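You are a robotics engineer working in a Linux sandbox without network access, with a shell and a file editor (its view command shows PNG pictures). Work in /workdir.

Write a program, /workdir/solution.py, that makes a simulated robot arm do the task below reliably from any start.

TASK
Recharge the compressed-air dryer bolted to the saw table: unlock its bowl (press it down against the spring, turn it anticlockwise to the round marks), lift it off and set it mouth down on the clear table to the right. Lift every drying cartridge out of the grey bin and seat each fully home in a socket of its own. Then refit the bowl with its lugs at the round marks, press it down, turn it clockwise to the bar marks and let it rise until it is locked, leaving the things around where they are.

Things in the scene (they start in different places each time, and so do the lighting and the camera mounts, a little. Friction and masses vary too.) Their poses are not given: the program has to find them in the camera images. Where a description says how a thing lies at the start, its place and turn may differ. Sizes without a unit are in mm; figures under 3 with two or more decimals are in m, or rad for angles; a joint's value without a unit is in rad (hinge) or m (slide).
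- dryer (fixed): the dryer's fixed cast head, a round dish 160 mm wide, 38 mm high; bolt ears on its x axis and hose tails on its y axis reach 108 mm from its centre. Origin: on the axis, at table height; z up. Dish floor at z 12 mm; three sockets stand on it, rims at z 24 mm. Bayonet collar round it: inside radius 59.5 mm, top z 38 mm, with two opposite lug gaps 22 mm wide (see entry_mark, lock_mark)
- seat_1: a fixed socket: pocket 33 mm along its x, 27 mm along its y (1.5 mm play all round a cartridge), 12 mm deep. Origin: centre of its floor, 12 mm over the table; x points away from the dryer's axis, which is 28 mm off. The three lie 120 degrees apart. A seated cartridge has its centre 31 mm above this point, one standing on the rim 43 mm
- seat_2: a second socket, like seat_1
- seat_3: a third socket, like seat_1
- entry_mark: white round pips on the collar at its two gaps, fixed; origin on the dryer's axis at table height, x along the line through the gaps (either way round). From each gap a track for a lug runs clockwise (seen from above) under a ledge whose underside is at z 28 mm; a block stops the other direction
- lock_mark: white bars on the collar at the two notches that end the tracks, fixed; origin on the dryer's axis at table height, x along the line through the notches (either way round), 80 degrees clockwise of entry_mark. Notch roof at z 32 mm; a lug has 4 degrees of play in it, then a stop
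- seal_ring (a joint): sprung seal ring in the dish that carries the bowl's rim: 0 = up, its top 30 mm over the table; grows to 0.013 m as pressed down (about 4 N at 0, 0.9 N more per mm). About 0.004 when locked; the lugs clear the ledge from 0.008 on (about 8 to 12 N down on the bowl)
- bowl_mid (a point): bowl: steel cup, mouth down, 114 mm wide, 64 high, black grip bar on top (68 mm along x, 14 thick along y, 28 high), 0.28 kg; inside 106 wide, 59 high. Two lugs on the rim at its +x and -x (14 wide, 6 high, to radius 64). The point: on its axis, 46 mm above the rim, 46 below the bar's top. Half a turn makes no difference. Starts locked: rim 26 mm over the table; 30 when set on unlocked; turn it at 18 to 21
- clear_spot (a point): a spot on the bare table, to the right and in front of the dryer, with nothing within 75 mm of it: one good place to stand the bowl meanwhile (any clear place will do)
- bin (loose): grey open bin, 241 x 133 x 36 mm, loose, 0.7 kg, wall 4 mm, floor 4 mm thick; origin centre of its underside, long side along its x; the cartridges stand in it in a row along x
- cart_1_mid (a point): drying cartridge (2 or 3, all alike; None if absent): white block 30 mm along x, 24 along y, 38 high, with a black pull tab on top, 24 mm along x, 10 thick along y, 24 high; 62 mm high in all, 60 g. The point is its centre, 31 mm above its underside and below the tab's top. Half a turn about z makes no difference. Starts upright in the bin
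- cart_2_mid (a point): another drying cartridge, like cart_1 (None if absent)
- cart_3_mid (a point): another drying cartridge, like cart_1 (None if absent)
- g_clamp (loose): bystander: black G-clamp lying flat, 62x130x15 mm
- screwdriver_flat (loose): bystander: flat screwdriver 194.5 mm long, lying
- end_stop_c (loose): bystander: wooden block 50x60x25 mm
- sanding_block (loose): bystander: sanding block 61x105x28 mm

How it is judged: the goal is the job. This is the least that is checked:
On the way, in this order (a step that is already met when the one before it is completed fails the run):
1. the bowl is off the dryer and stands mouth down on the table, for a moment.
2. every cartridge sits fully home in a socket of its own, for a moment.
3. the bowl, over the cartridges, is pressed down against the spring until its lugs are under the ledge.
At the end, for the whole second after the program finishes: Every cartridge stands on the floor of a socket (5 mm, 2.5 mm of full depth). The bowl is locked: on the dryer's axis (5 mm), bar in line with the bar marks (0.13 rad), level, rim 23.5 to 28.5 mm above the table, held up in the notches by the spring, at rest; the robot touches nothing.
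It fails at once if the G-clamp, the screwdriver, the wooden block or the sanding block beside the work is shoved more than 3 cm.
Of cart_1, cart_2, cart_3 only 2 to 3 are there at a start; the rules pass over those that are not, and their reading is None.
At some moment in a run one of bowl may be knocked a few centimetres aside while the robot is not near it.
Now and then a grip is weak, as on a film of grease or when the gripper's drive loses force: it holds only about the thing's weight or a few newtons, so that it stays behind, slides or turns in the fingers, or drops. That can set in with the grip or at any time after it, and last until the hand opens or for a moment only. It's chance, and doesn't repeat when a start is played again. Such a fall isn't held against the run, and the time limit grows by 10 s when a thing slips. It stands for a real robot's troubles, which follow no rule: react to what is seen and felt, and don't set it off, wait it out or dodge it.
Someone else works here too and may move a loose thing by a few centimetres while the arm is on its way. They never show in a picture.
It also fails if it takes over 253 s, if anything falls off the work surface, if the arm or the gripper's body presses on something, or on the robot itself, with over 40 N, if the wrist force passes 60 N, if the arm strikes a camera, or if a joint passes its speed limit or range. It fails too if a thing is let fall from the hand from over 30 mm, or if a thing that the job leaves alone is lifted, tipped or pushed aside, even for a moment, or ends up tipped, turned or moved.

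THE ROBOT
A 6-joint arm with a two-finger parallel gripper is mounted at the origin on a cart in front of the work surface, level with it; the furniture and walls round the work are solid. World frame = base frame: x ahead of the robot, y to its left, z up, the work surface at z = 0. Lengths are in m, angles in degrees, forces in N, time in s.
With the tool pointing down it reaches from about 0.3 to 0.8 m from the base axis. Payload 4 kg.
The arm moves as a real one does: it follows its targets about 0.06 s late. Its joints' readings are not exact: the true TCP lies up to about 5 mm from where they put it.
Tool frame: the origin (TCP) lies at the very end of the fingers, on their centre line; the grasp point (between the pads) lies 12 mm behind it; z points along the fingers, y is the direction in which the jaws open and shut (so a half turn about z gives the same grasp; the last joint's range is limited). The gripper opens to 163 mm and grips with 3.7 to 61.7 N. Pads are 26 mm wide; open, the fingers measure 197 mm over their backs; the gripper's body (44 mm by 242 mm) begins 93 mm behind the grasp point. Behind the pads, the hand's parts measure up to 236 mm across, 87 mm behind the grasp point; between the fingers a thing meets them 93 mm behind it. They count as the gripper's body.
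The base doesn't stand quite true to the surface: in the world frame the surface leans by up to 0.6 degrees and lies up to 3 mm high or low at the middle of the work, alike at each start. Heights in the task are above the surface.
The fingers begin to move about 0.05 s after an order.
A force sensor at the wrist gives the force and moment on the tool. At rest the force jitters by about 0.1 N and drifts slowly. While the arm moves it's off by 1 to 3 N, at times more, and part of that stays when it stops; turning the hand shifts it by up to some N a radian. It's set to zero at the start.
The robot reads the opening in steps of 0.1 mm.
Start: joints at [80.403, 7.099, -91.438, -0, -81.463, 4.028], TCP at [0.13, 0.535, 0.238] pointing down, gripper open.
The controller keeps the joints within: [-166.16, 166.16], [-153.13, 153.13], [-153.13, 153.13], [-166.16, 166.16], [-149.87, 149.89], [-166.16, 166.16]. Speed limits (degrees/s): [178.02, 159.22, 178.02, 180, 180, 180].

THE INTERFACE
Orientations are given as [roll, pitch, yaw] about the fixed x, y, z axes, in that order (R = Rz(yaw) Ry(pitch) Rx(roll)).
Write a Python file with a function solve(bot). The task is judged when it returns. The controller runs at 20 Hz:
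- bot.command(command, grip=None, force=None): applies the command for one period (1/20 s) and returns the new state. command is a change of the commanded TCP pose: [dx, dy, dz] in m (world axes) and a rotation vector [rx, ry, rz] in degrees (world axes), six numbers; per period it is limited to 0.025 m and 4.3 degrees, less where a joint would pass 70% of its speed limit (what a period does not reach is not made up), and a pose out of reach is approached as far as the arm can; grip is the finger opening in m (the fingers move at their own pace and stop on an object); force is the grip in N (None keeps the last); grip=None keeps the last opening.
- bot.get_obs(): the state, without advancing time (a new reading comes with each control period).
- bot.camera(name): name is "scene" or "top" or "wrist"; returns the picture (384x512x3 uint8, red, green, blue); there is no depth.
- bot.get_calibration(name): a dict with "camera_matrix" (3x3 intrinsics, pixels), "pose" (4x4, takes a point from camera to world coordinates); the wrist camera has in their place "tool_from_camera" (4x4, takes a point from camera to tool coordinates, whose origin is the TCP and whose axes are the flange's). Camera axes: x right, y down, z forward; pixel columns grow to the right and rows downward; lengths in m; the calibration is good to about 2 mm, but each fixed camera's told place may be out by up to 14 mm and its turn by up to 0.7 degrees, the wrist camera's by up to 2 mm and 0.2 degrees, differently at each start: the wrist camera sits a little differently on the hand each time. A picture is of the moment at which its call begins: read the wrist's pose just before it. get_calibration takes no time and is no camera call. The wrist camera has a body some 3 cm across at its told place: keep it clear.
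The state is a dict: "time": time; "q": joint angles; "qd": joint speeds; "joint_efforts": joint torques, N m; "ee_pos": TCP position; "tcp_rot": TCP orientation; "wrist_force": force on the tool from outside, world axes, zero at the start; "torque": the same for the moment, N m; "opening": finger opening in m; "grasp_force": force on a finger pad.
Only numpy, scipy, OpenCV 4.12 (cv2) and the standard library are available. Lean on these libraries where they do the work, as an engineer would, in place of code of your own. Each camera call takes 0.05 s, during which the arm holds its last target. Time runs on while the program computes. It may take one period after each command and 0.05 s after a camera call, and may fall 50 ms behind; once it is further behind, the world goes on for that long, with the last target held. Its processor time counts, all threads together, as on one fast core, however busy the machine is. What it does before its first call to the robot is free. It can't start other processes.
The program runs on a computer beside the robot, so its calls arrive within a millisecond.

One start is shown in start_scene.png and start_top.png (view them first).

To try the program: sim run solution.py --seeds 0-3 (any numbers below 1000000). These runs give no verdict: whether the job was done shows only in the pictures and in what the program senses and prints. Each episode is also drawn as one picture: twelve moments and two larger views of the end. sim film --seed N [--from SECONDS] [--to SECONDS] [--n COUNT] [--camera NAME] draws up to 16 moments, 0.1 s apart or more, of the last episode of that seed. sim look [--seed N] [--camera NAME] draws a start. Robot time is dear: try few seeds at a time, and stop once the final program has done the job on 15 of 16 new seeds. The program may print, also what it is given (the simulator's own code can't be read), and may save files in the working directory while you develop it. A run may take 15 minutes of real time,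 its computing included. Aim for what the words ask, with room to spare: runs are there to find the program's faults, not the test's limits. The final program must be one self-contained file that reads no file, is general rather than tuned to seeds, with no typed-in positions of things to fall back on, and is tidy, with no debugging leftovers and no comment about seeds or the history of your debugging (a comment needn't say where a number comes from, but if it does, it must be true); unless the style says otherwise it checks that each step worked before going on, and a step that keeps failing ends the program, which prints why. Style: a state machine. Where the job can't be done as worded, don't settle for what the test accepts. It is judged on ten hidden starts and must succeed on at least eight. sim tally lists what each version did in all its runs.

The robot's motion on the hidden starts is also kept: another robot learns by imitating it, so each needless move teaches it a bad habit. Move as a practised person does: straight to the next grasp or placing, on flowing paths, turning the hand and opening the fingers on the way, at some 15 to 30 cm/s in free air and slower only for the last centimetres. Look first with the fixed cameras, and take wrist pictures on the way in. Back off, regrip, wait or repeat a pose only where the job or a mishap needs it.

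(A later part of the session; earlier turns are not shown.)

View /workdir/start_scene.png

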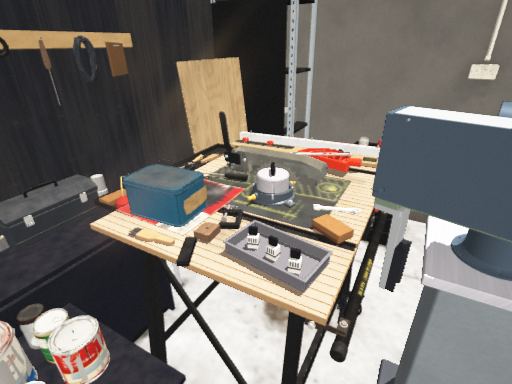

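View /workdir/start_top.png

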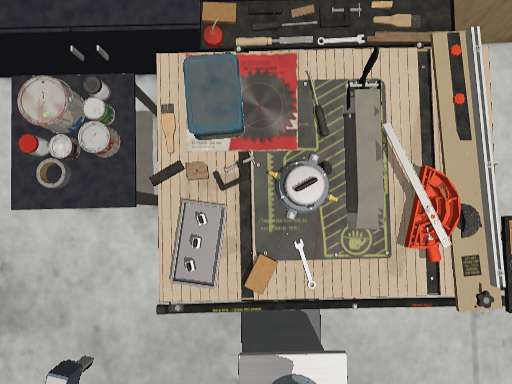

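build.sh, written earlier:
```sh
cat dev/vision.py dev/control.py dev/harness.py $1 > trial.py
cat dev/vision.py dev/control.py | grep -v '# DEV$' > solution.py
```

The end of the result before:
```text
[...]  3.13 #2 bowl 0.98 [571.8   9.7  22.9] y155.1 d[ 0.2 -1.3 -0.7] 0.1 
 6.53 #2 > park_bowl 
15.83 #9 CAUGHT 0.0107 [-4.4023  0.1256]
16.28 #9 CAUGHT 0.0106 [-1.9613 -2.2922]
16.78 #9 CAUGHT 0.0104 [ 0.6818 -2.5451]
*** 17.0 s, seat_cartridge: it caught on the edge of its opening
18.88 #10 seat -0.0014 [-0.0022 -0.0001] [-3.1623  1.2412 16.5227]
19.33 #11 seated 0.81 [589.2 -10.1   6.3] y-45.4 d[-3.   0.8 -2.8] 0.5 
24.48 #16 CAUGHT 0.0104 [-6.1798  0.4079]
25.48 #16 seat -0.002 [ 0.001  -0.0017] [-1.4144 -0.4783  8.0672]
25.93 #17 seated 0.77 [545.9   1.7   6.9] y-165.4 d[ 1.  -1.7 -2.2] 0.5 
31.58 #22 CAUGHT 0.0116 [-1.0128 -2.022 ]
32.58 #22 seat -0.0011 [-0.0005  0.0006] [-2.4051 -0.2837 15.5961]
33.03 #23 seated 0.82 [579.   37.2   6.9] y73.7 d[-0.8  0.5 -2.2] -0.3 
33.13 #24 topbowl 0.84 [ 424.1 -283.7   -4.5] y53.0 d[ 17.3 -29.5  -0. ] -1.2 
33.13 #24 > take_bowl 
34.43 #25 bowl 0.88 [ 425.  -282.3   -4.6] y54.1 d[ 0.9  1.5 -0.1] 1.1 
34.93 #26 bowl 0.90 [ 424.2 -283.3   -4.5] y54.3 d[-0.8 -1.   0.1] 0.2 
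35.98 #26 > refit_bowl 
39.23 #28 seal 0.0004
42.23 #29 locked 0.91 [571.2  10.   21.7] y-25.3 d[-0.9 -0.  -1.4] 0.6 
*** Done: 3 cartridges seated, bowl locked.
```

```bash
cd /workdir && sh build.sh; python3 -m py_compile solution.py && awk 'length>120' solution.py | wc -l; grep -nE 'note\(|DEV|seed' solution.py; md5sum solution.py; sim run solution.py --seeds 110-113
```

```text
0
54fa6c2f658369781cb23d1b6e43387f  solution.py
seed 110: ran (39.9 s)
  peaks (forces smoothed over 0.04 s; joint_speed as a share of its limit): {'wrist_N': 16.91, 'joint_speed': 0.61}
  printed:
    Done: 3 cartridges seated, bowl locked.
seed 111: ran (40.2 s)
  peaks (forces smoothed over 0.04 s; joint_speed as a share of its limit): {'wrist_N': 24.66, 'joint_speed': 0.59}; upsets: ['bowl knocked at 22.0 s']
  printed:
    Done: 3 cartridges seated, bowl locked.
seed 112: ran (32.37 s, 0.07 s of it while the program computed)
  peaks (forces smoothed over 0.04 s; joint_speed as a share of its limit): {'wrist_N': 19.49, 'joint_speed': 0.62}
  printed:
    Done: 2 cartridges seated, bowl locked.
seed 113: ran (40.7 s, 0.05 s of it while the program computed)
  peaks (forces smoothed over 0.04 s; joint_speed as a share of its limit): {'wrist_N': 20.74, 'joint_speed': 0.57}
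  printed:
    Done: 3 cartridges seated, bowl locked.
seed 110 drawn, picture: /workdir/pics/film_38_110.png
seed 111 drawn, picture: /workdir/pics/film_38_111.png
seed 112 drawn, picture: /workdir/pics/film_38_112.png
seed 113 drawn, picture: /workdir/pics/film_38_113.png
4 run
```

```bash
cd /workdir && sim run solution.py --seeds 114-117
```

```text
seed 114: ran (39.9 s)
  peaks (forces smoothed over 0.04 s; joint_speed as a share of its limit): {'wrist_N': 22.98, 'joint_speed': 0.58}
  printed:
    Done: 3 cartridges seated, bowl locked.
seed 115: ran (39.6 s)
  peaks (forces smoothed over 0.04 s; joint_speed as a share of its limit): {'wrist_N': 20.09, 'joint_speed': 0.63}; upsets: ['bowl knocked at 10.0 s']
  printed:
    Done: 3 cartridges seated, bowl locked.
seed 116: ran (32.55 s, 0.05 s of it while the program computed)
  peaks (forces smoothed over 0.04 s; joint_speed as a share of its limit): {'wrist_N': 16.2, 'joint_speed': 0.54}
  printed:
    Done: 2 cartridges seated, bowl locked.
seed 117: ran (41.1 s)
  peaks (forces smoothed over 0.04 s; joint_speed as a share of its limit): {'wrist_N': 19.07, 'joint_speed': 0.58}
  printed:
    Done: 3 cartridges seated, bowl locked.
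seed 114 drawn, picture: /workdir/pics/film_42_114.png
seed 115 drawn, picture: /workdir/pics/film_42_115.png
seed 116 drawn, picture: /workdir/pics/film_42_116.png
seed 117 drawn, picture: /workdir/pics/film_42_117.png
4 run
```

```bash
cd /workdir && cat > chk.py <<'E'
import sys,subprocess,glob,os,cv2,numpy as np
rows=[]
for a in sys.argv[1:]:
    seed,end=a.split(':'); t=round(float(end)-9.0,1)
    out=subprocess.run(f'sim film --seed {seed} --from {t-0.3:.1f} --to {t:.1f} --n 2 --camera wrist',shell=True,capture_output=True,text=True).stdout.split()[-1]
    part=cv2.imread(out); h=part.shape[0]; w=int(h*4/3); part=part[:,w:2*w] if part.shape[1]>=2*w else part[:450,600:1200]
    film=cv2.imread(max(glob.glob(f'pics/film_*_{seed}.png'),key=os.path.getmtime))[675:]
    tiles=[cv2.resize(part,(360,270),interpolation=cv2.INTER_AREA),cv2.resize(film[:,:600],(360,270),interpolation=cv2.INTER_AREA),film[110:380,760:1020]]
    r=np.hstack(tiles); cv2.putText(r,seed,(5,262),0,.8,(0,255,255),2); rows.append(r)
cv2.imwrite('v.png',np.vstack([np.hstack(rows[k:k+2]) for k in range(0,len(rows),2)]))
E
python3 chk.py 110:39.9 111:40.2 112:32.4 113:40.7 114:39.9 115:39.6 116:32.6 117:41.1
```

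View /workdir/v.png

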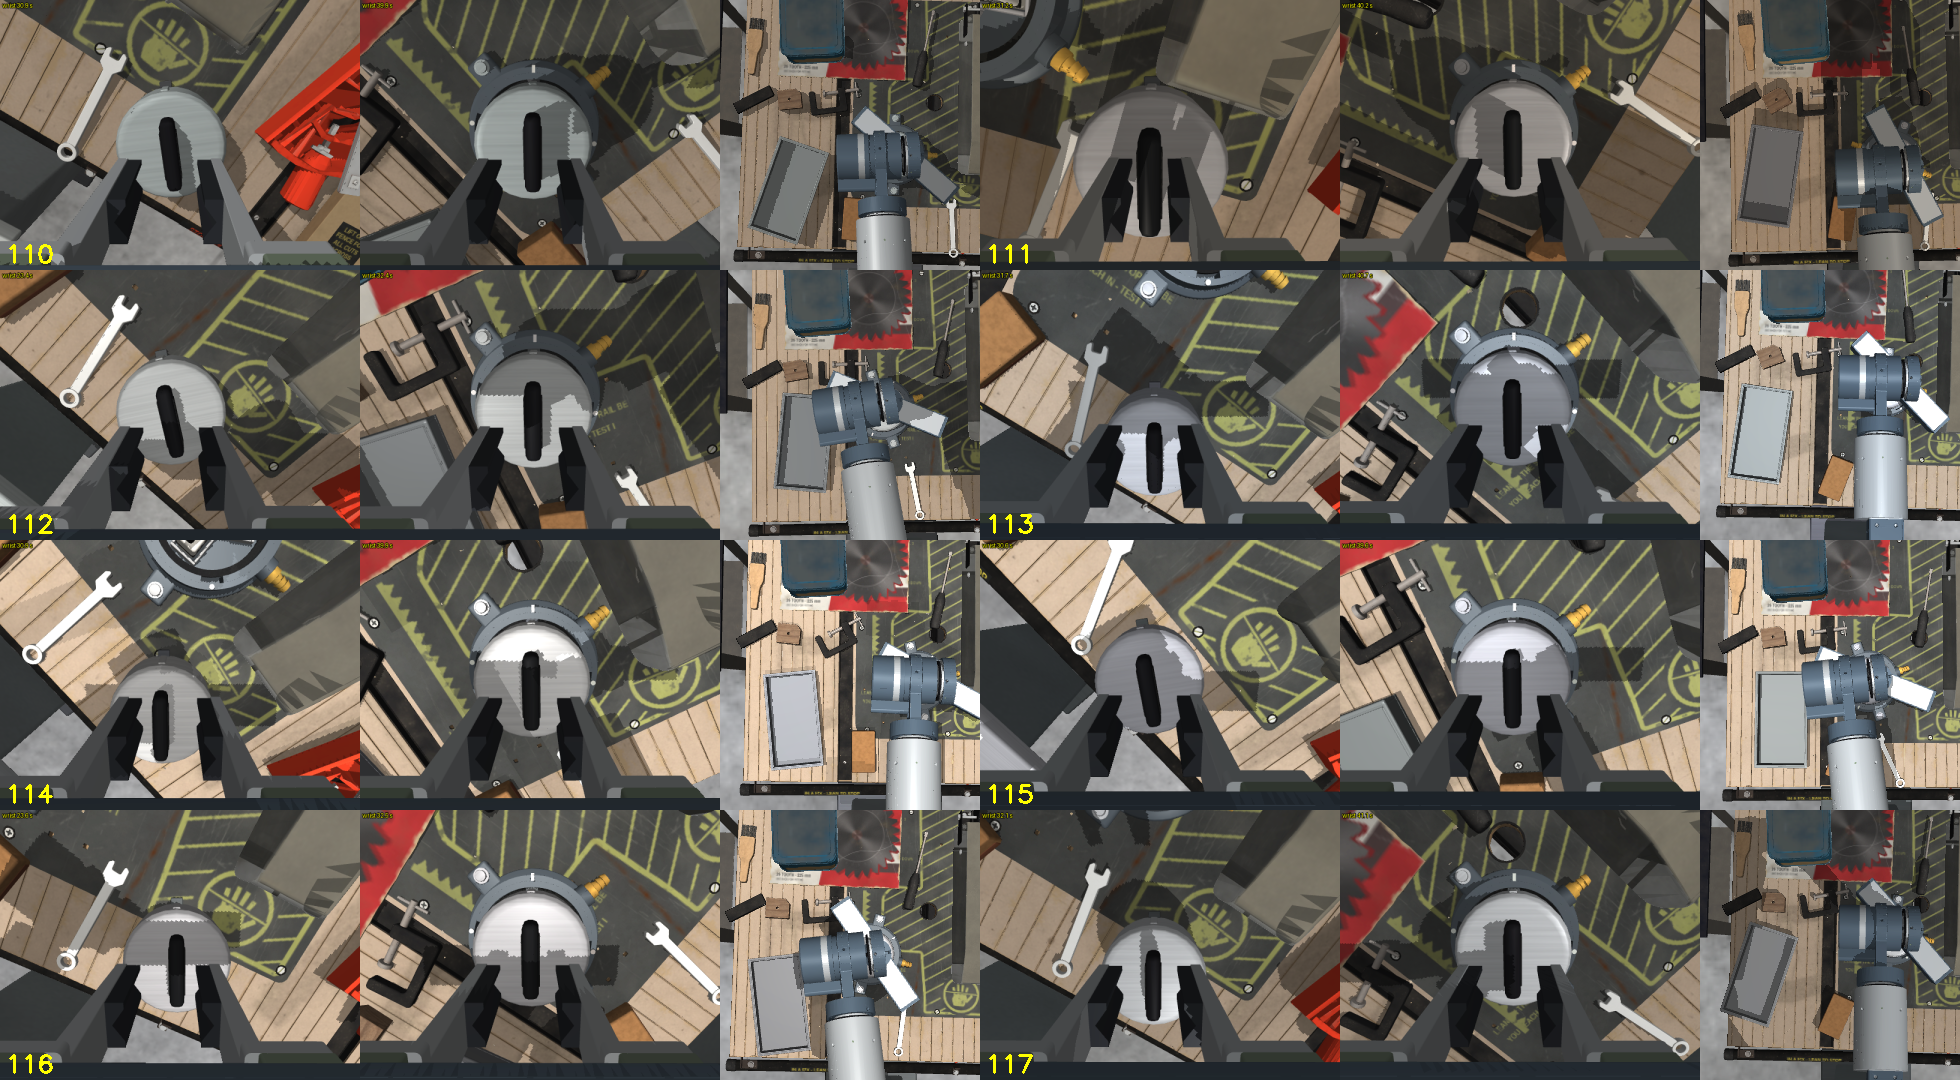

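```bash
cd /workdir && sim run solution.py --seeds 118-121 | grep -v drawn
```

```text
seed 118: ran (34.5 s)
  peaks (forces smoothed over 0.04 s; joint_speed as a share of its limit): {'wrist_N': 21.71, 'joint_speed': 0.51}
  printed:
    5.8 s, unlock: the bowl doesn't turn with the hand
    Done: 2 cartridges seated, bowl locked.
seed 119: ran (39.2 s, 0.05 s of it while the program computed)
  peaks (forces smoothed over 0.04 s; joint_speed as a share of its limit): {'wrist_N': 17.99, 'joint_speed': 0.6}; upsets: ['bowl knocked at 28.0 s']
  printed:
    Done: 3 cartridges seated, bowl locked.
seed 120: ran (33.76 s, 0.11 s of it while the program computed)
  peaks (forces smoothed over 0.04 s; joint_speed as a share of its limit): {'wrist_N': 15.15, 'joint_speed': 0.63}
  printed:
    Done: 2 cartridges seated, bowl locked.
seed 121: ran (40.35 s)
  peaks (forces smoothed over 0.04 s; joint_speed as a share of its limit): {'wrist_N': 24.78, 'joint_speed': 0.56}
  printed:
    Done: 3 cartridges seated, bowl locked.
4 run
```

```bash
cd /workdir && sim run solution.py --seeds 122-125 | grep -v drawn; sim tally | tail -8
```

```text
seed 122: ran (40.86 s, 0.06 s of it while the program computed)
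  peaks (forces smoothed over 0.04 s; joint_speed as a share of its limit): {'wrist_N': 14.76, 'joint_speed': 0.56}
  printed:
    Done: 3 cartridges seated, bowl locked.
seed 123: ran (32.9 s)
  peaks (forces smoothed over 0.04 s; joint_speed as a share of its limit): {'wrist_N': 23.0, 'joint_speed': 0.54}
  printed:
    Done: 2 cartridges seated, bowl locked.
seed 124: ran (37.7 s, 0.05 s of it while the program computed)
  peaks (forces smoothed over 0.04 s; joint_speed as a share of its limit): {'wrist_N': 17.76, 'joint_speed': 0.58}
  printed:
    Done: 3 cartridges seated, bowl locked.
seed 125: ran (33.5 s)
  peaks (forces smoothed over 0.04 s; joint_speed as a share of its limit): {'wrist_N': 14.54, 'joint_speed': 0.57}
  printed:
    Done: 2 cartridges seated, bowl locked.
4 run
version 10, trial.py: 2 runs, on seeds 1-2; peak wrist force 36 N, highest fall 45 mm, largest shift of a thing to be left alone 1 mm
version 11, trial.py: 1 runs, on seeds 4; peak wrist force 27 N, highest fall 18 mm, largest shift of a thing to be left alone 0 mm
version 12, solution.py: 4 runs, on seeds 100-103; peak wrist force 20 N, highest fall 0 mm, largest shift of a thing to be left alone 0 mm
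version 13, trial.py: 1 runs, on seeds 100; peak wrist force 15 N, highest fall 0 mm, largest shift of a thing to be left alone 0 mm
version 14, solution.py: 4 runs, on seeds 104-107; peak wrist force 25 N, highest fall 0 mm, largest shift of a thing to be left alone 0 mm
version 15, trial.py: 1 runs, on seeds 107; peak wrist force 16 N, highest fall 0 mm, largest shift of a thing to be left alone 0 mm
version 16, trial.py: 1 runs, on seeds 107; peak wrist force 25 N, highest fall 0 mm, largest shift of a thing to be left alone 0 mm
version 17, solution.py as it stands: 16 runs, on seeds 110-125; peak wrist force 25 N, highest fall 0 mm, largest shift of a thing to be left alone 4 mm
```

```bash
cd /workdir && cat > chk2.py <<'E'
import subprocess,glob,os,cv2,numpy as np
ends={110:39.9,111:40.2,112:32.4,113:40.7,114:39.9,115:39.6,116:32.6,117:41.1,118:34.5,119:39.2,120:33.8,121:40.3,122:40.9,123:32.9,124:37.7,125:33.5}
def film(seed,a,b,cam):
    out=subprocess.run(f'sim film --seed {seed} --from {a:.1f} --to {b:.1f} --n 2 --camera {cam}',shell=True,capture_output=True,text=True).stdout.split()[-1]
    im=cv2.imread(out); return im[:450,:600],im[:450,600:1200]
S=[];D=[];E=[]
for seed,end in ends.items():
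    a,b=film(seed,end-10.6,end-10.2,'wrist'); t=np.hstack([cv2.resize(x[:340,110:490],(240,215),interpolation=cv2.INTER_AREA) for x in (a,b)]); cv2.putText(t,str(seed),(5,208),0,.7,(0,255,255),2); S.append(t)
    a,b=film(seed,0,end-8.3,'top'); c=(slice(140,380),slice(165,470))
    d=cv2.resize(np.clip(128+3*(b[c].astype(int).mean(2)-a[c].mean(2)),0,255).astype(np.uint8),None,fx=1.6,fy=1.6); cv2.putText(d,str(seed),(5,20),0,.7,255,2); D.append(d)
    if seed>117:
        f=cv2.imread(max(glob.glob(f'pics/film_*_{seed}.png'),key=os.path.getmtime))[675:]; r=np.hstack([cv2.resize(f[:,80:520],(230,235),interpolation=cv2.INTER_AREA),f[135:370,760:1010]]); cv2.putText(r,str(seed),(5,228),0,.7,(0,255,255),2); E.append(r)
g=lambda L,n:np.vstack([np.hstack(L[k:k+n]) for k in range(0,len(L),n)])
cv2.imwrite('v.png',np.vstack([g(S,4),g(E,4)])); cv2.imwrite('v2.png',g(D,4))
E
python3 chk2.py
```

View /workdir/v.png

View /workdir/v2.png

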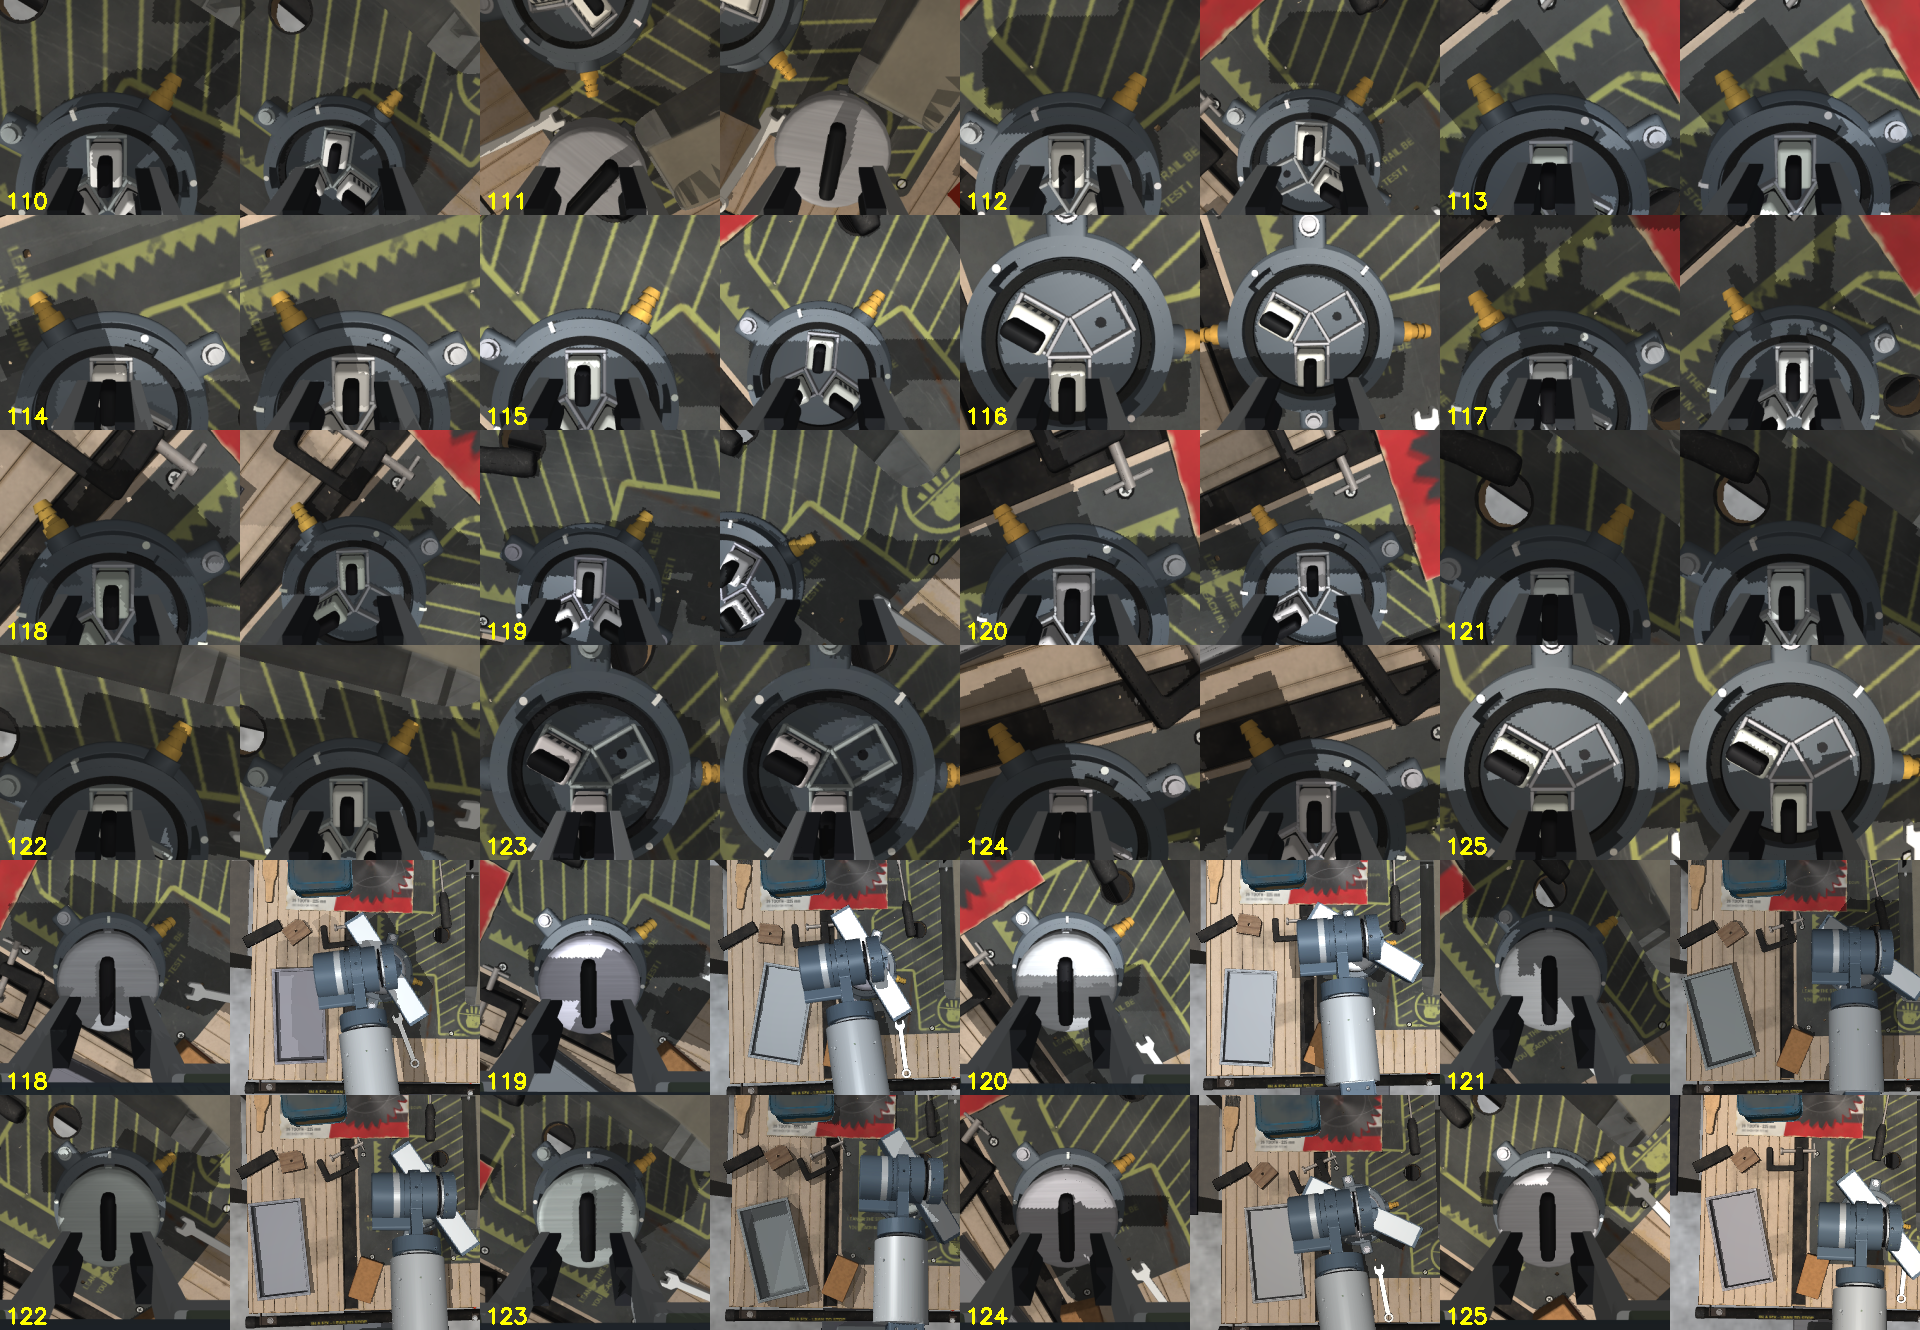

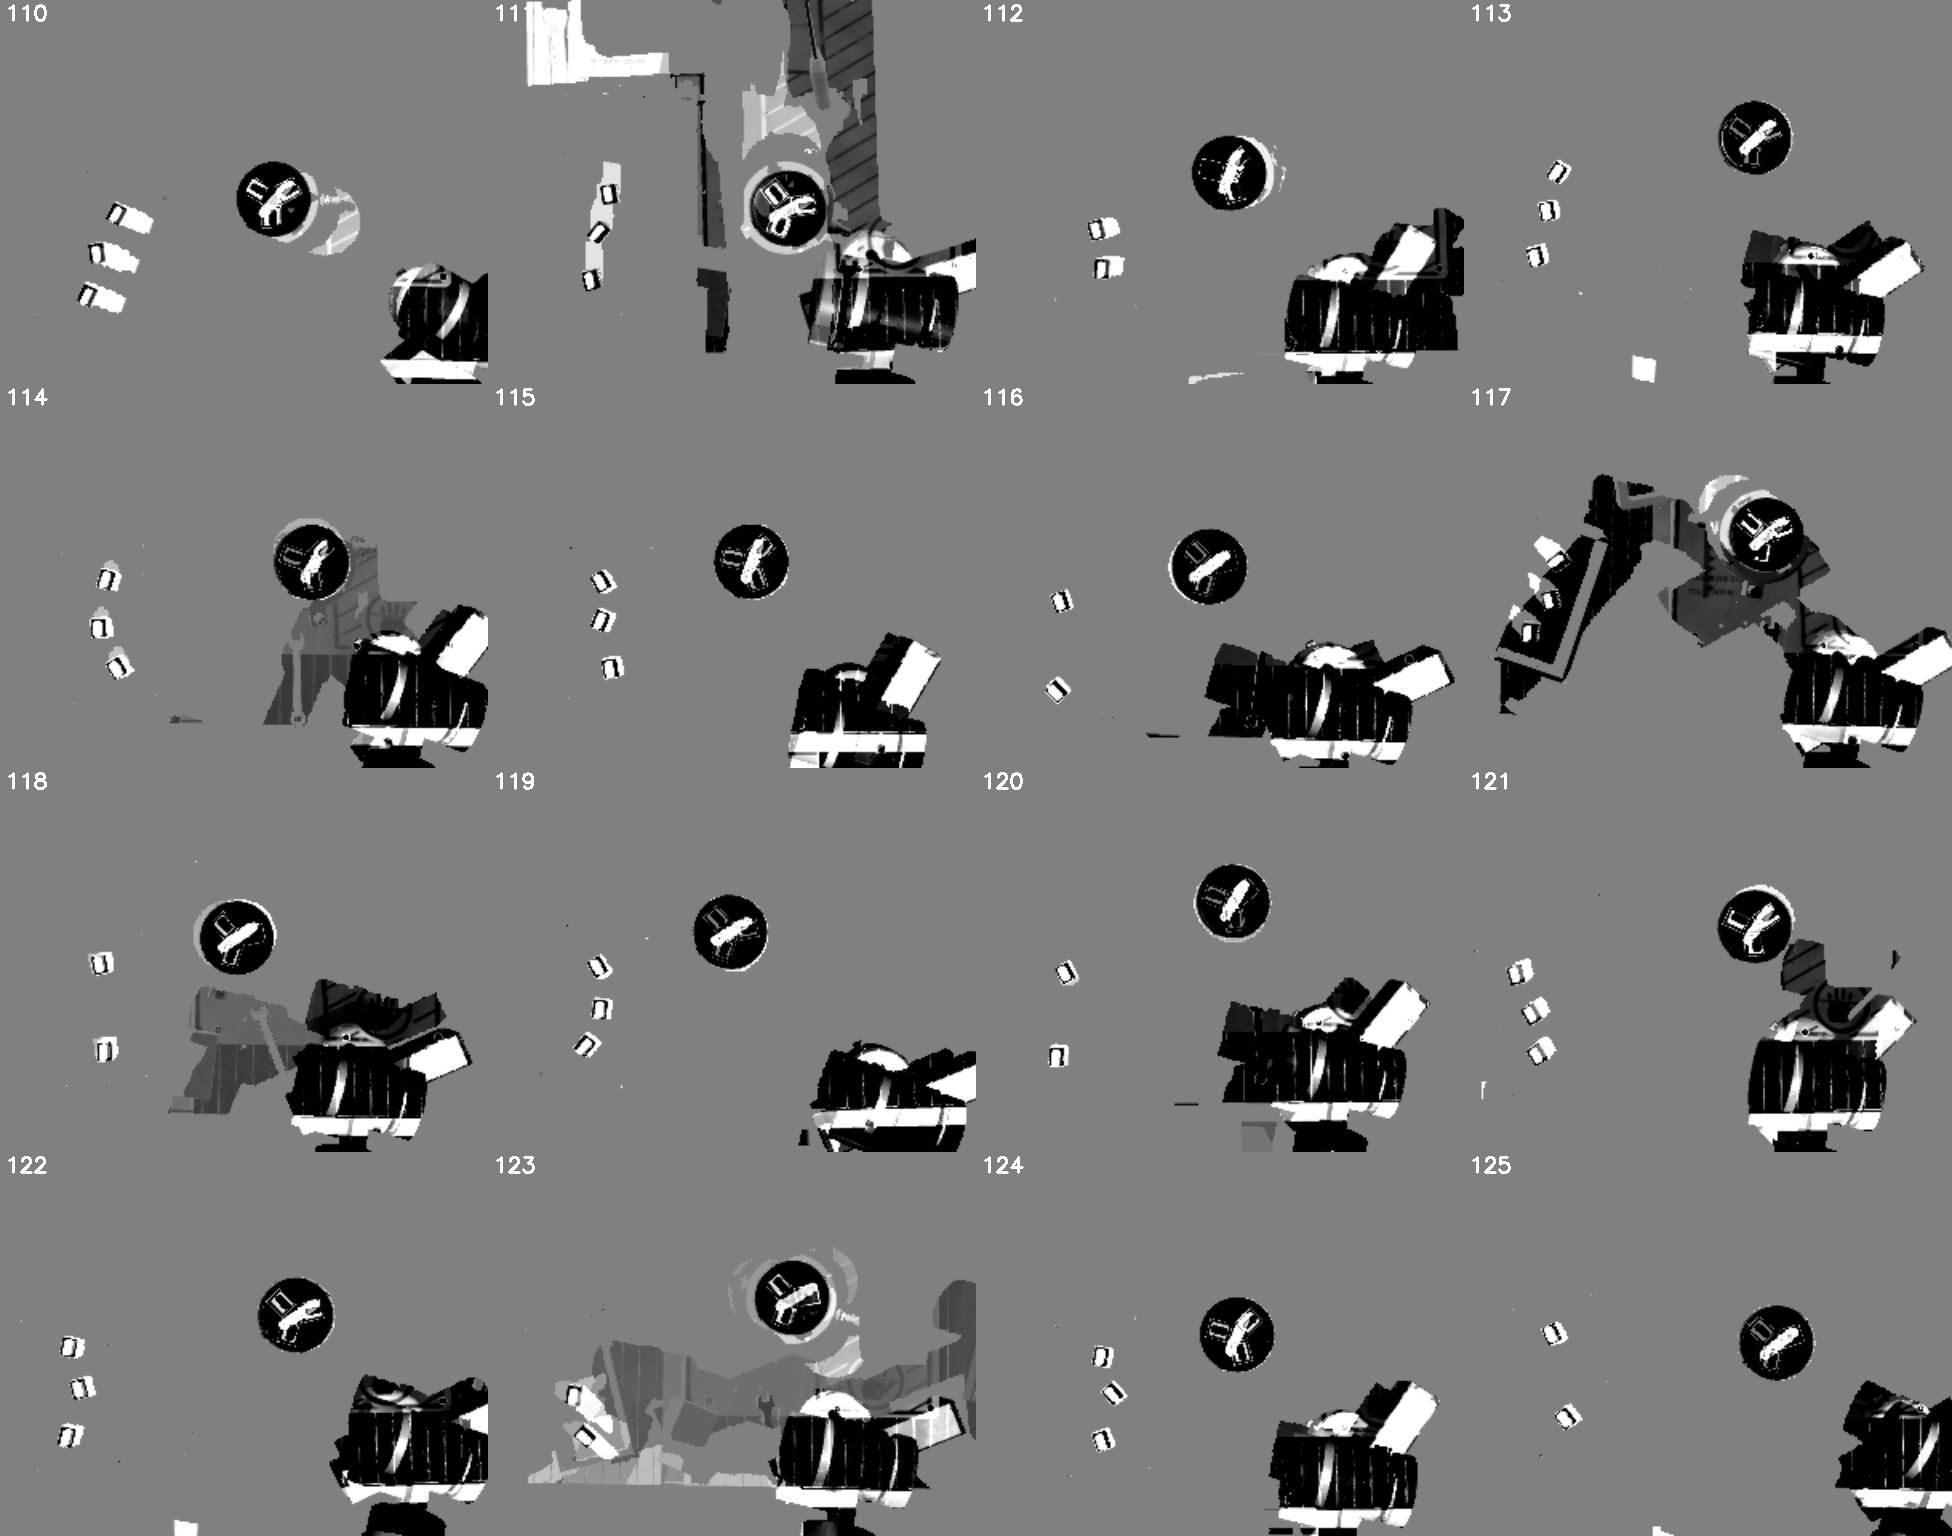

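```bash
cd /workdir && cat > chk3.py <<'E'
import subprocess,cv2,numpy as np
ends={110:39.9,111:40.2,112:32.4,113:40.7,114:39.9,115:39.6,116:32.6,117:41.1,118:34.5,119:39.2,120:33.8,121:40.3,122:40.9,123:32.9,124:37.7,125:33.5}
def film(seed,a,b,cam):
    out=subprocess.run(f'sim film --seed {seed} --from {a:.1f} --to {b:.1f} --n 2 --camera {cam}',shell=True,capture_output=True,text=True).stdout.split()[-1]
    im=cv2.imread(out); return im[:450,:600],im[:450,600:1200]
D=[]
for seed,end in ends.items():
    a,b=film(seed,0,end-0.1,'top'); c=(slice(50,380),slice(165,590))
    d=cv2.resize(np.clip(128+3*(b[c].astype(int).mean(2)-a[c].mean(2)),0,255).astype(np.uint8),None,fx=1.15,fy=1.15); cv2.putText(d,str(seed),(5,20),0,.7,255,2); D.append(d)
cv2.imwrite('v2.png',np.vstack([np.hstack(D[k:k+4]) for k in range(0,16,4)]))
E
python3 chk3.py; sim film --seed 111 --from 29.6 --to 37.1 --n 16 --camera wrist
```

View /workdir/v2.png

```text
picture: /workdir/pics/part_62_111.png
```

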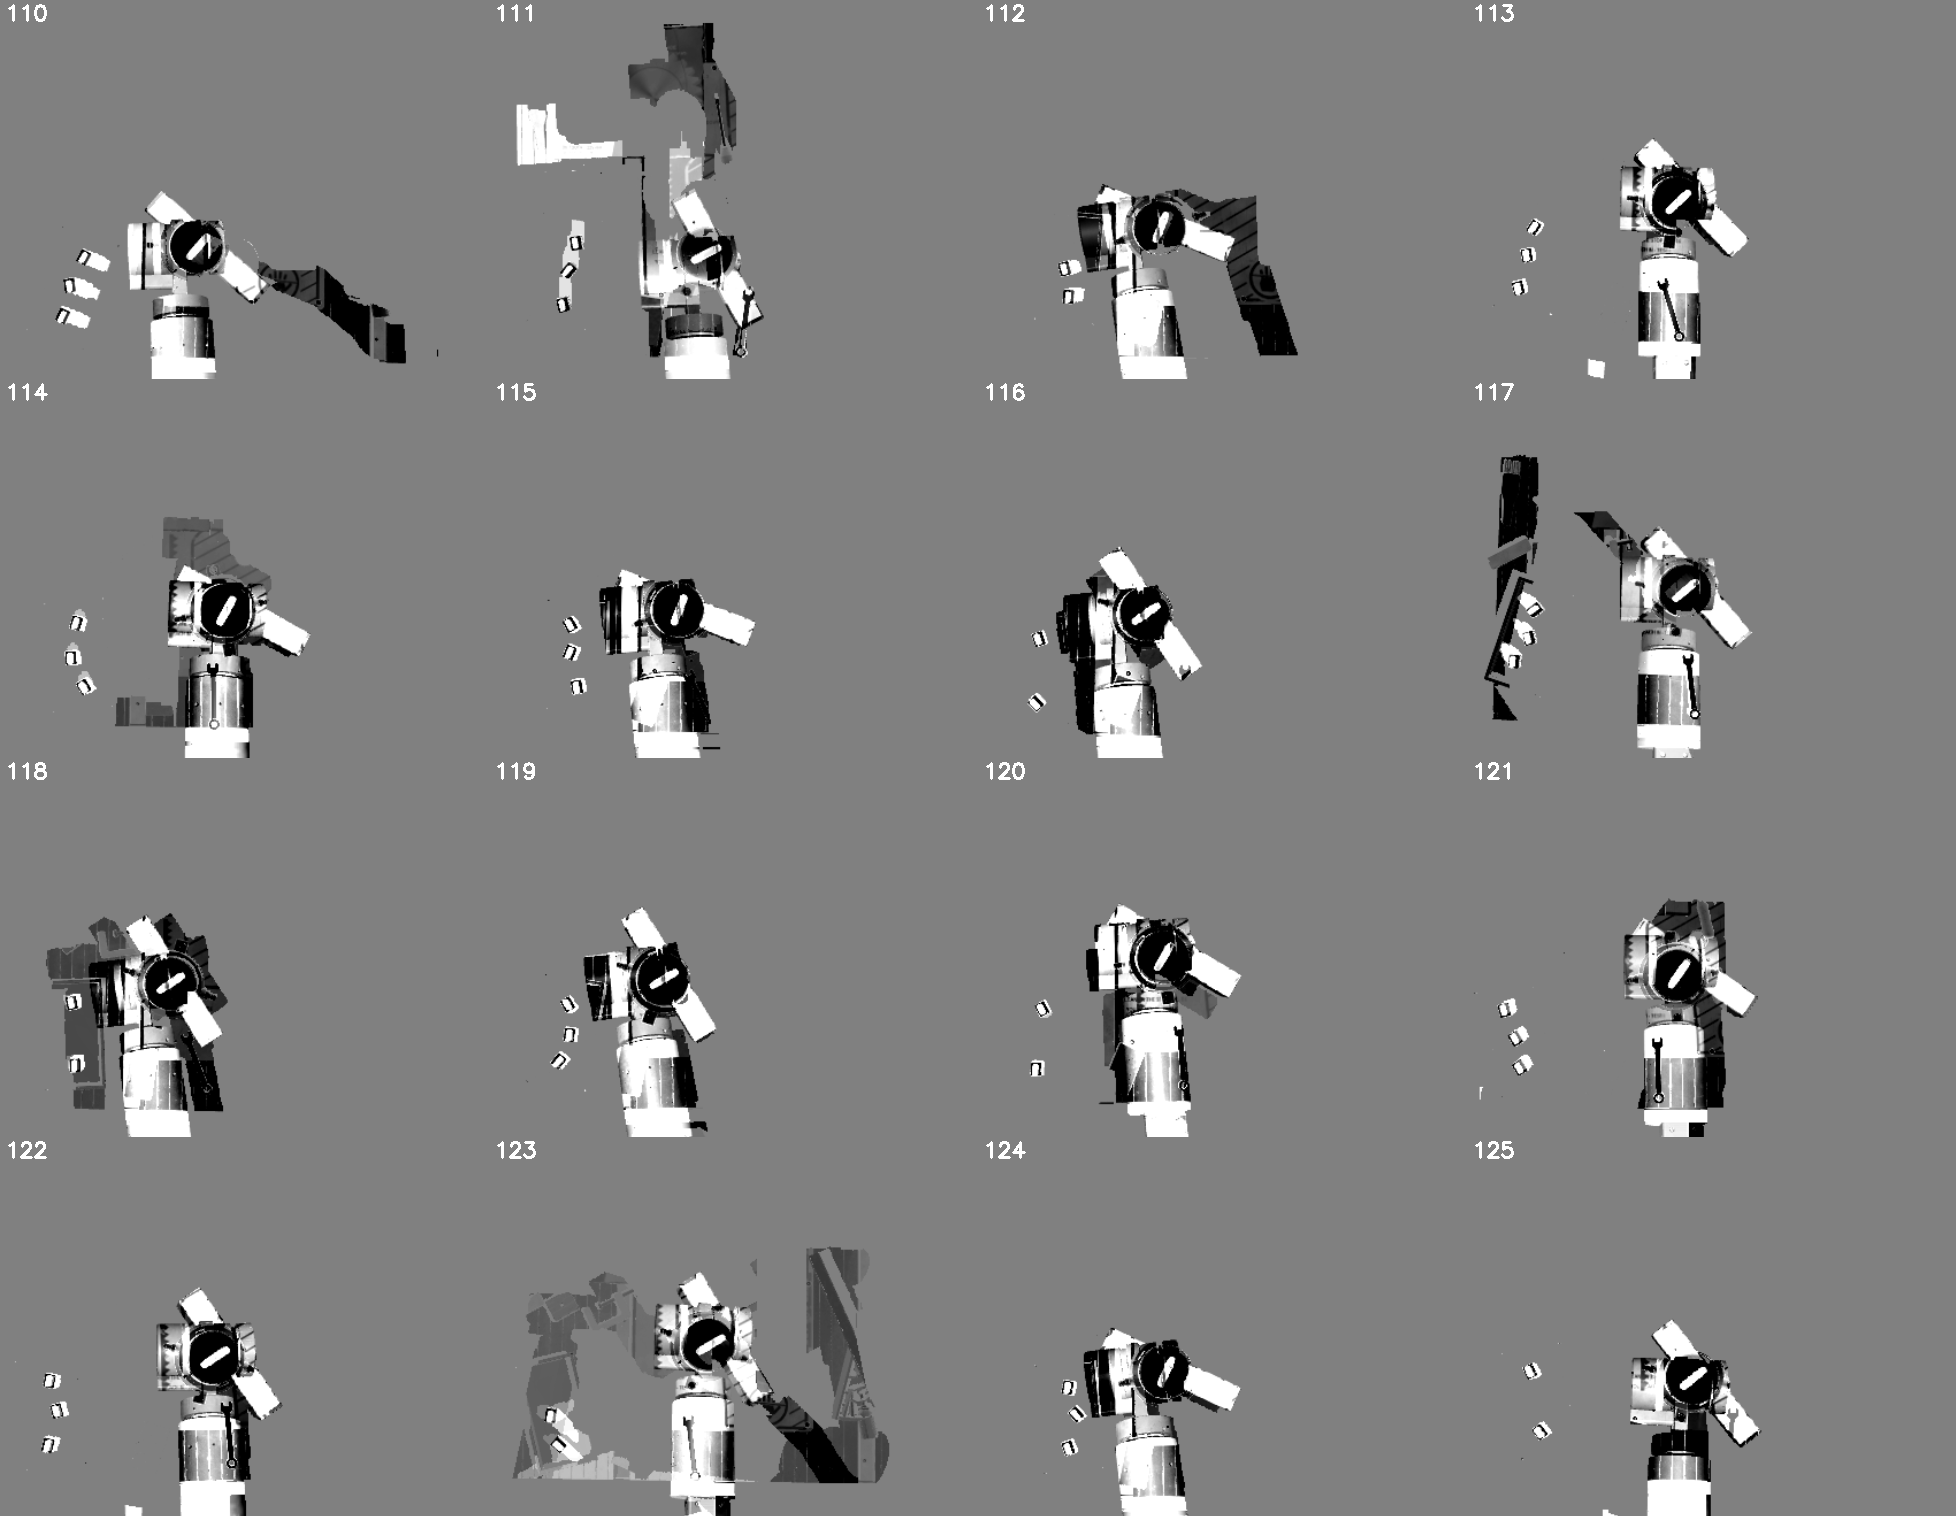

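```bash
cd /workdir && python3 - <<'E'
import subprocess,cv2,numpy as np
def film(a,b):
    out=subprocess.run(f'sim film --seed 111 --from {a} --to {b} --n 2 --camera top',shell=True,capture_output=True,text=True).stdout.split()[-1]
    im=cv2.imread(out); return im[:450,:600],im[:450,600:1200]
c=(slice(270,380),slice(330,450)); T=[];D=[]
for a,b in ((0,21.8),(21.8,23.5),(23.5,28.5),(28.5,40.0)):
    A,B=film(a,b); t=cv2.resize(B[c],None,fx=4,fy=4,interpolation=cv2.INTER_CUBIC); cv2.putText(t,f'{b}s',(5,22),0,.7,(0,255,255),2); T.append(t)
    d=cv2.resize(np.clip(128+2*(B[c].astype(int)-A[c]),0,255).astype(np.uint8),None,fx=4,fy=4,interpolation=0); cv2.putText(d,f'{a}->{b}',(5,22),0,.7,(0,255,255),2); D.append(d)
cv2.imwrite('v.png',np.vstack([np.hstack(T),np.hstack(D)]))
E
```

View /workdir/v.png

View /workdir/pics/part_62_111.png

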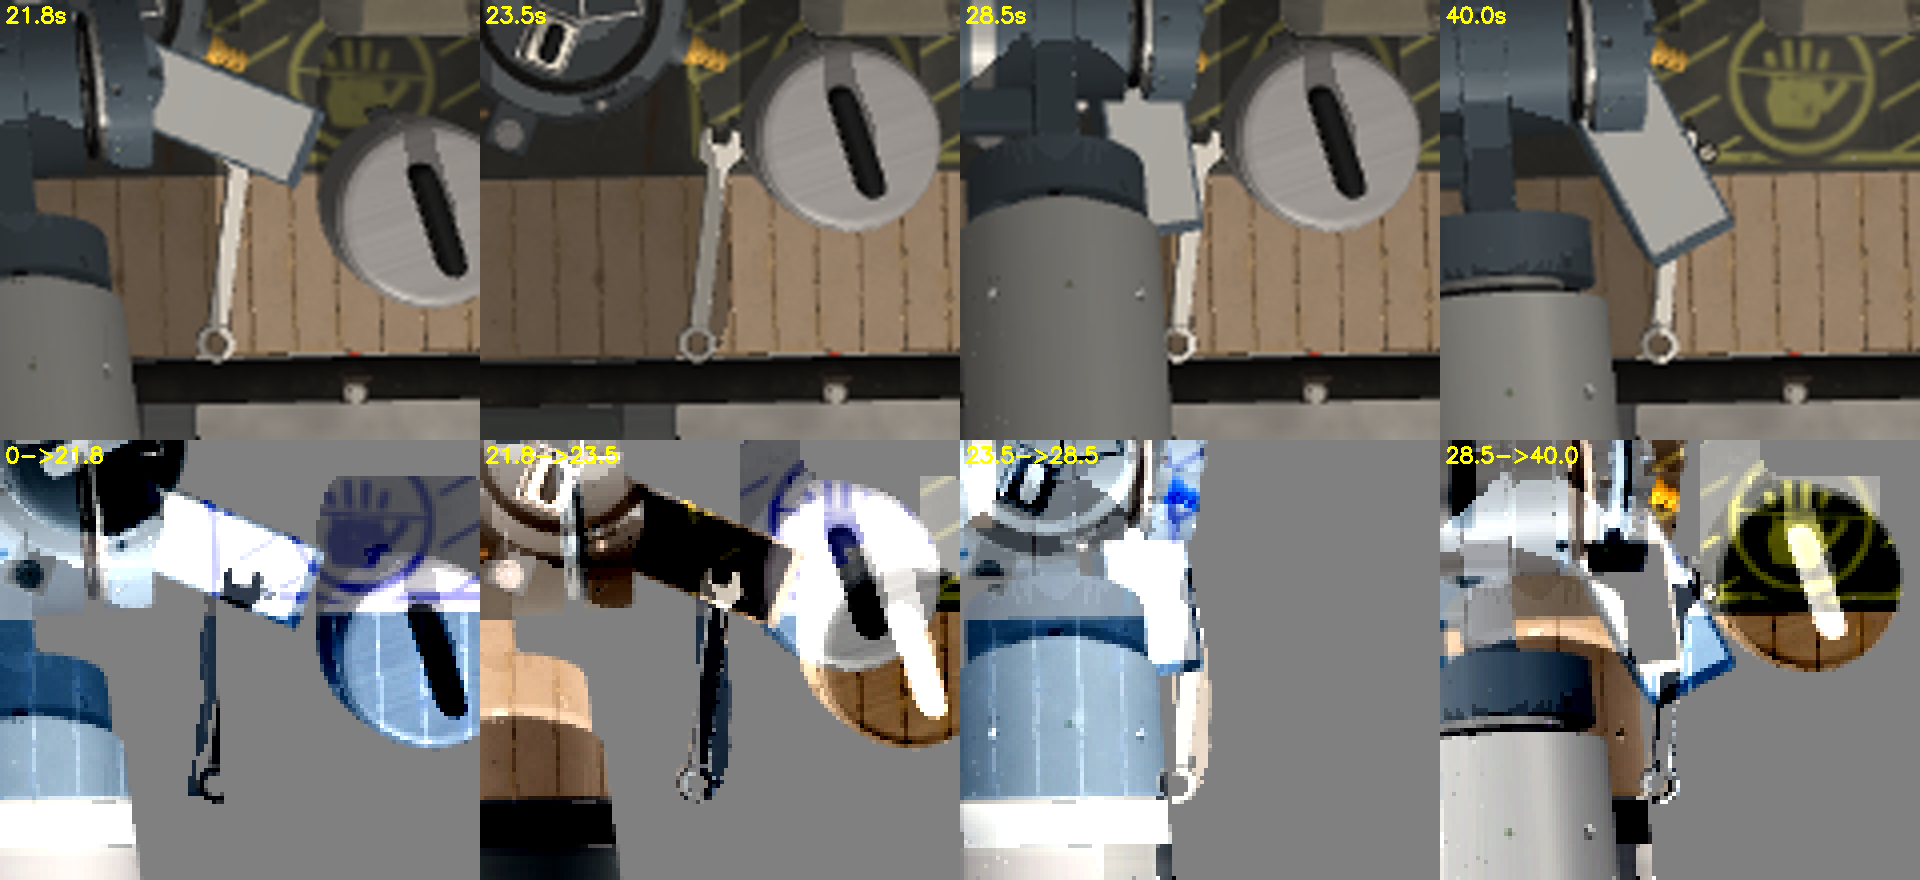

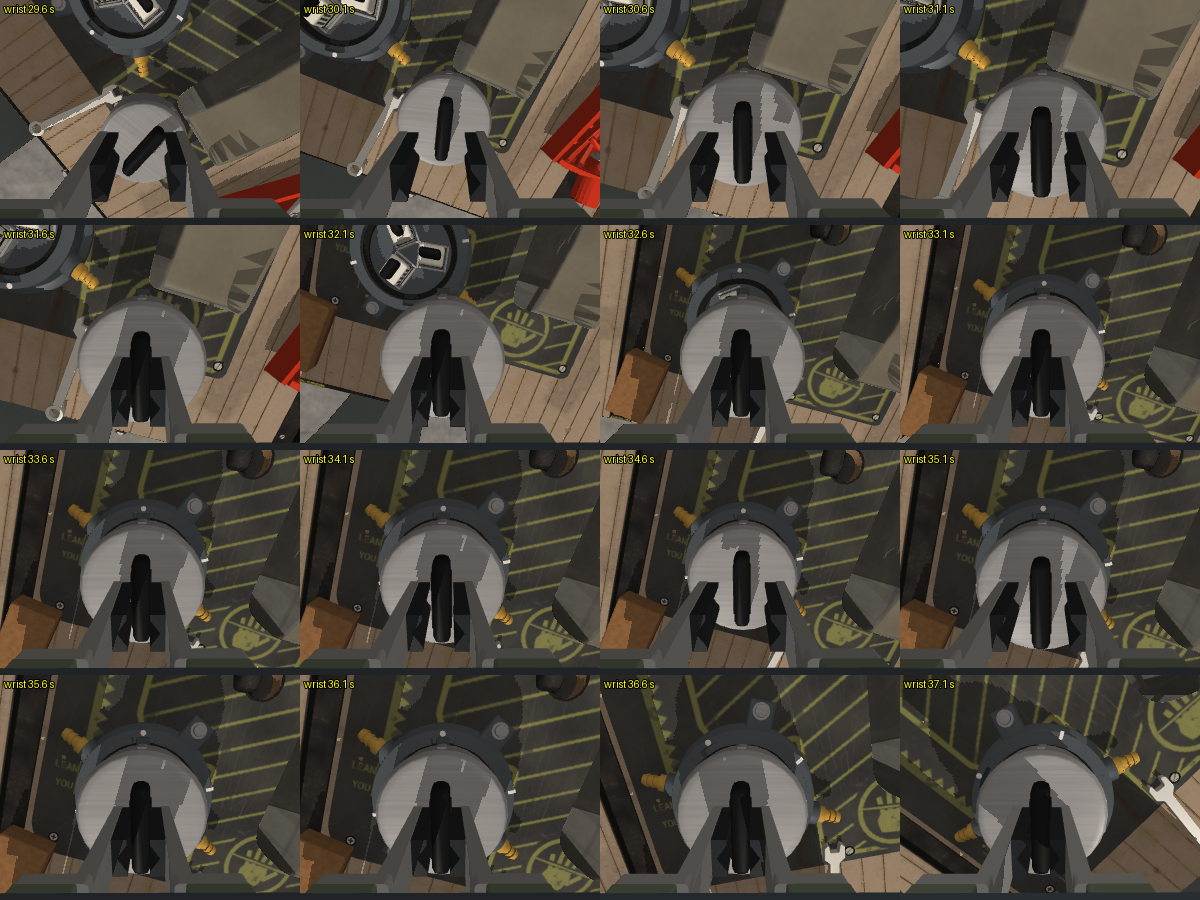

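```bash
cd /workdir && md5sum solution.py && grep -nE '^import|^from|open\(|print\(' solution.py && grep -n '#' solution.py | cut -c1-150; sim tally | awk '{for(i=1;i<=NF;i++) if($i=="runs,") n+=$(i-1)} END{print n" runs in all"}'; sim tally | tail -1
```

```text
54fa6c2f658369781cb23d1b6e43387f  solution.py
7:import itertools
8:import operator
9:from collections import Counter, deque, namedtuple
11:import cv2
12:import numpy as np
13:from scipy.spatial.transform import Rotation
883:                print(f"Stopped: {name} has been done {MAX_VISITS} times without getting on.")
889:                print(f"{self.arm.state['time']:.1f} s, {name}: {mishap}")
891:                    print(f"Stopped: {name} keeps failing ({mishap}).")
895:                print(f"Stopped before {state.__name__}: the time is up.")
897:        print(f"Done: {len(self.seated)} cartridges seated, bowl locked.")
17:# ---------------------------------------------------------------- geometry
73:# ---------------------------------------------------------------- shapes
74:# A shape is a list of convex parts. A part's shade says whether it is lighter (+1) or
75:# darker (-1) than what lies round it in a picture, or may be either (0).
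103:# Origins: the bowl's and the cartridge's at the centre of the underside; the marks' and the
104:# sockets' on the dryer's axis at table height, x towards a round mark and a socket.
130:# ---------------------------------------------------------------- vision
364:# ---------------------------------------------------------------- the view from above
444:# ---------------------------------------------------------------- the view from the wrist
566:# ---------------------------------------------------------------- the arm
570:FLIP = np.diag([1.0, -1.0, -1.0, 1.0])    # hand frame (z up the fingers) <-> tool frame
571:SENSOR_LEVER = 0.245                      # from the force sensor to a thing in the fingers
624:        self.seen_from = self.pose    # the hand's pose midway through the last picture's exposure
625:        self.clipped = False          # whether the controller may have cut an order short
626:        self.bias = np.zeros(2)       # steady part of the trim that makes up for joint friction
627:        self.owed = 0                 # half periods that the path is behind after a picture
628:        self.yielding = False         # whether the hand gives way to sideways forces
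629:        self.unloaded = np.zeros(6)   # the moment, the upward and the sideways force before the last touch
631:        self.held_width = None        # set while the fingers should be holding something
632:        self.slackened = False        # whether this grip has at some time lost its force
678:        turn[2] = np.clip(turn[2], swing - 5.8, swing + 5.8)    # the last joint also undoes the base's swing
829:# ---------------------------------------------------------------- the job
833:SEAL_FORCE, BOWL_WEIGHT = 13.5, 2.7       # the first with the rim at RIM_TURNING
839:# Grips on a toppled cartridge: its axis between the jaws, the place along it, width, half height.
843:MAX_MISHAPS, MAX_VISITS = 6, 16           # of any one state
859:        self.wrist_shift = None           # of the wrist camera from its told place, in the hand
860:        self.top_shift = np.zeros(3)      # of the top camera from its told place
861:        self.dryer = None                 # origin on the table, x towards a round mark
862:        self.table = None                 # height of the table at the dryer, by touch
863:        self.socket_turn = 0.0            # from the round marks to the first socket
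864:        self.sockets_seen = set()         # the cameras that have shown that turn
865:        self.bowl = self.bin = None       # poses
866:        self.spot = None                  # where the bowl waits
867:        self.cartridge = None             # pose of the one being fetched
868:        self.held, self.slid = None, False    # pose in the hand of what it holds; has it slid?
869:        self.waiting = []                 # poses of the cartridges that stand in the bin
870:        self.strays = []                  # places to look for cartridges that don't
871:        self.seated = set()               # numbers of the filled sockets
872:        self.expected = 2                 # how many cartridges there are
874:        self.retries = 0                  # of bringing the held thing home
927:    # ------------------------------------------------------------ looking
1026:    # ------------------------------------------------------------ places
1072:    # ------------------------------------------------------------ states: the bowl
1131:        lowest = self.table + RIM_TURNING + CUP_HEIGHT    # with the fingertips slid down onto the cup
1179:        self.see_held(self.look_wrist(), BOWL)    # it may have lagged behind the fingers
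1296:    # ------------------------------------------------------------ states: the cartridges
1421:            self.expected = 2    # the top camera has counted one too many
44 runs in all
version 17, solution.py as it stands: 16 runs, on seeds 110-125; peak wrist force 25 N, highest fall 0 mm, largest shift of a thing to be left alone 4 mm
```

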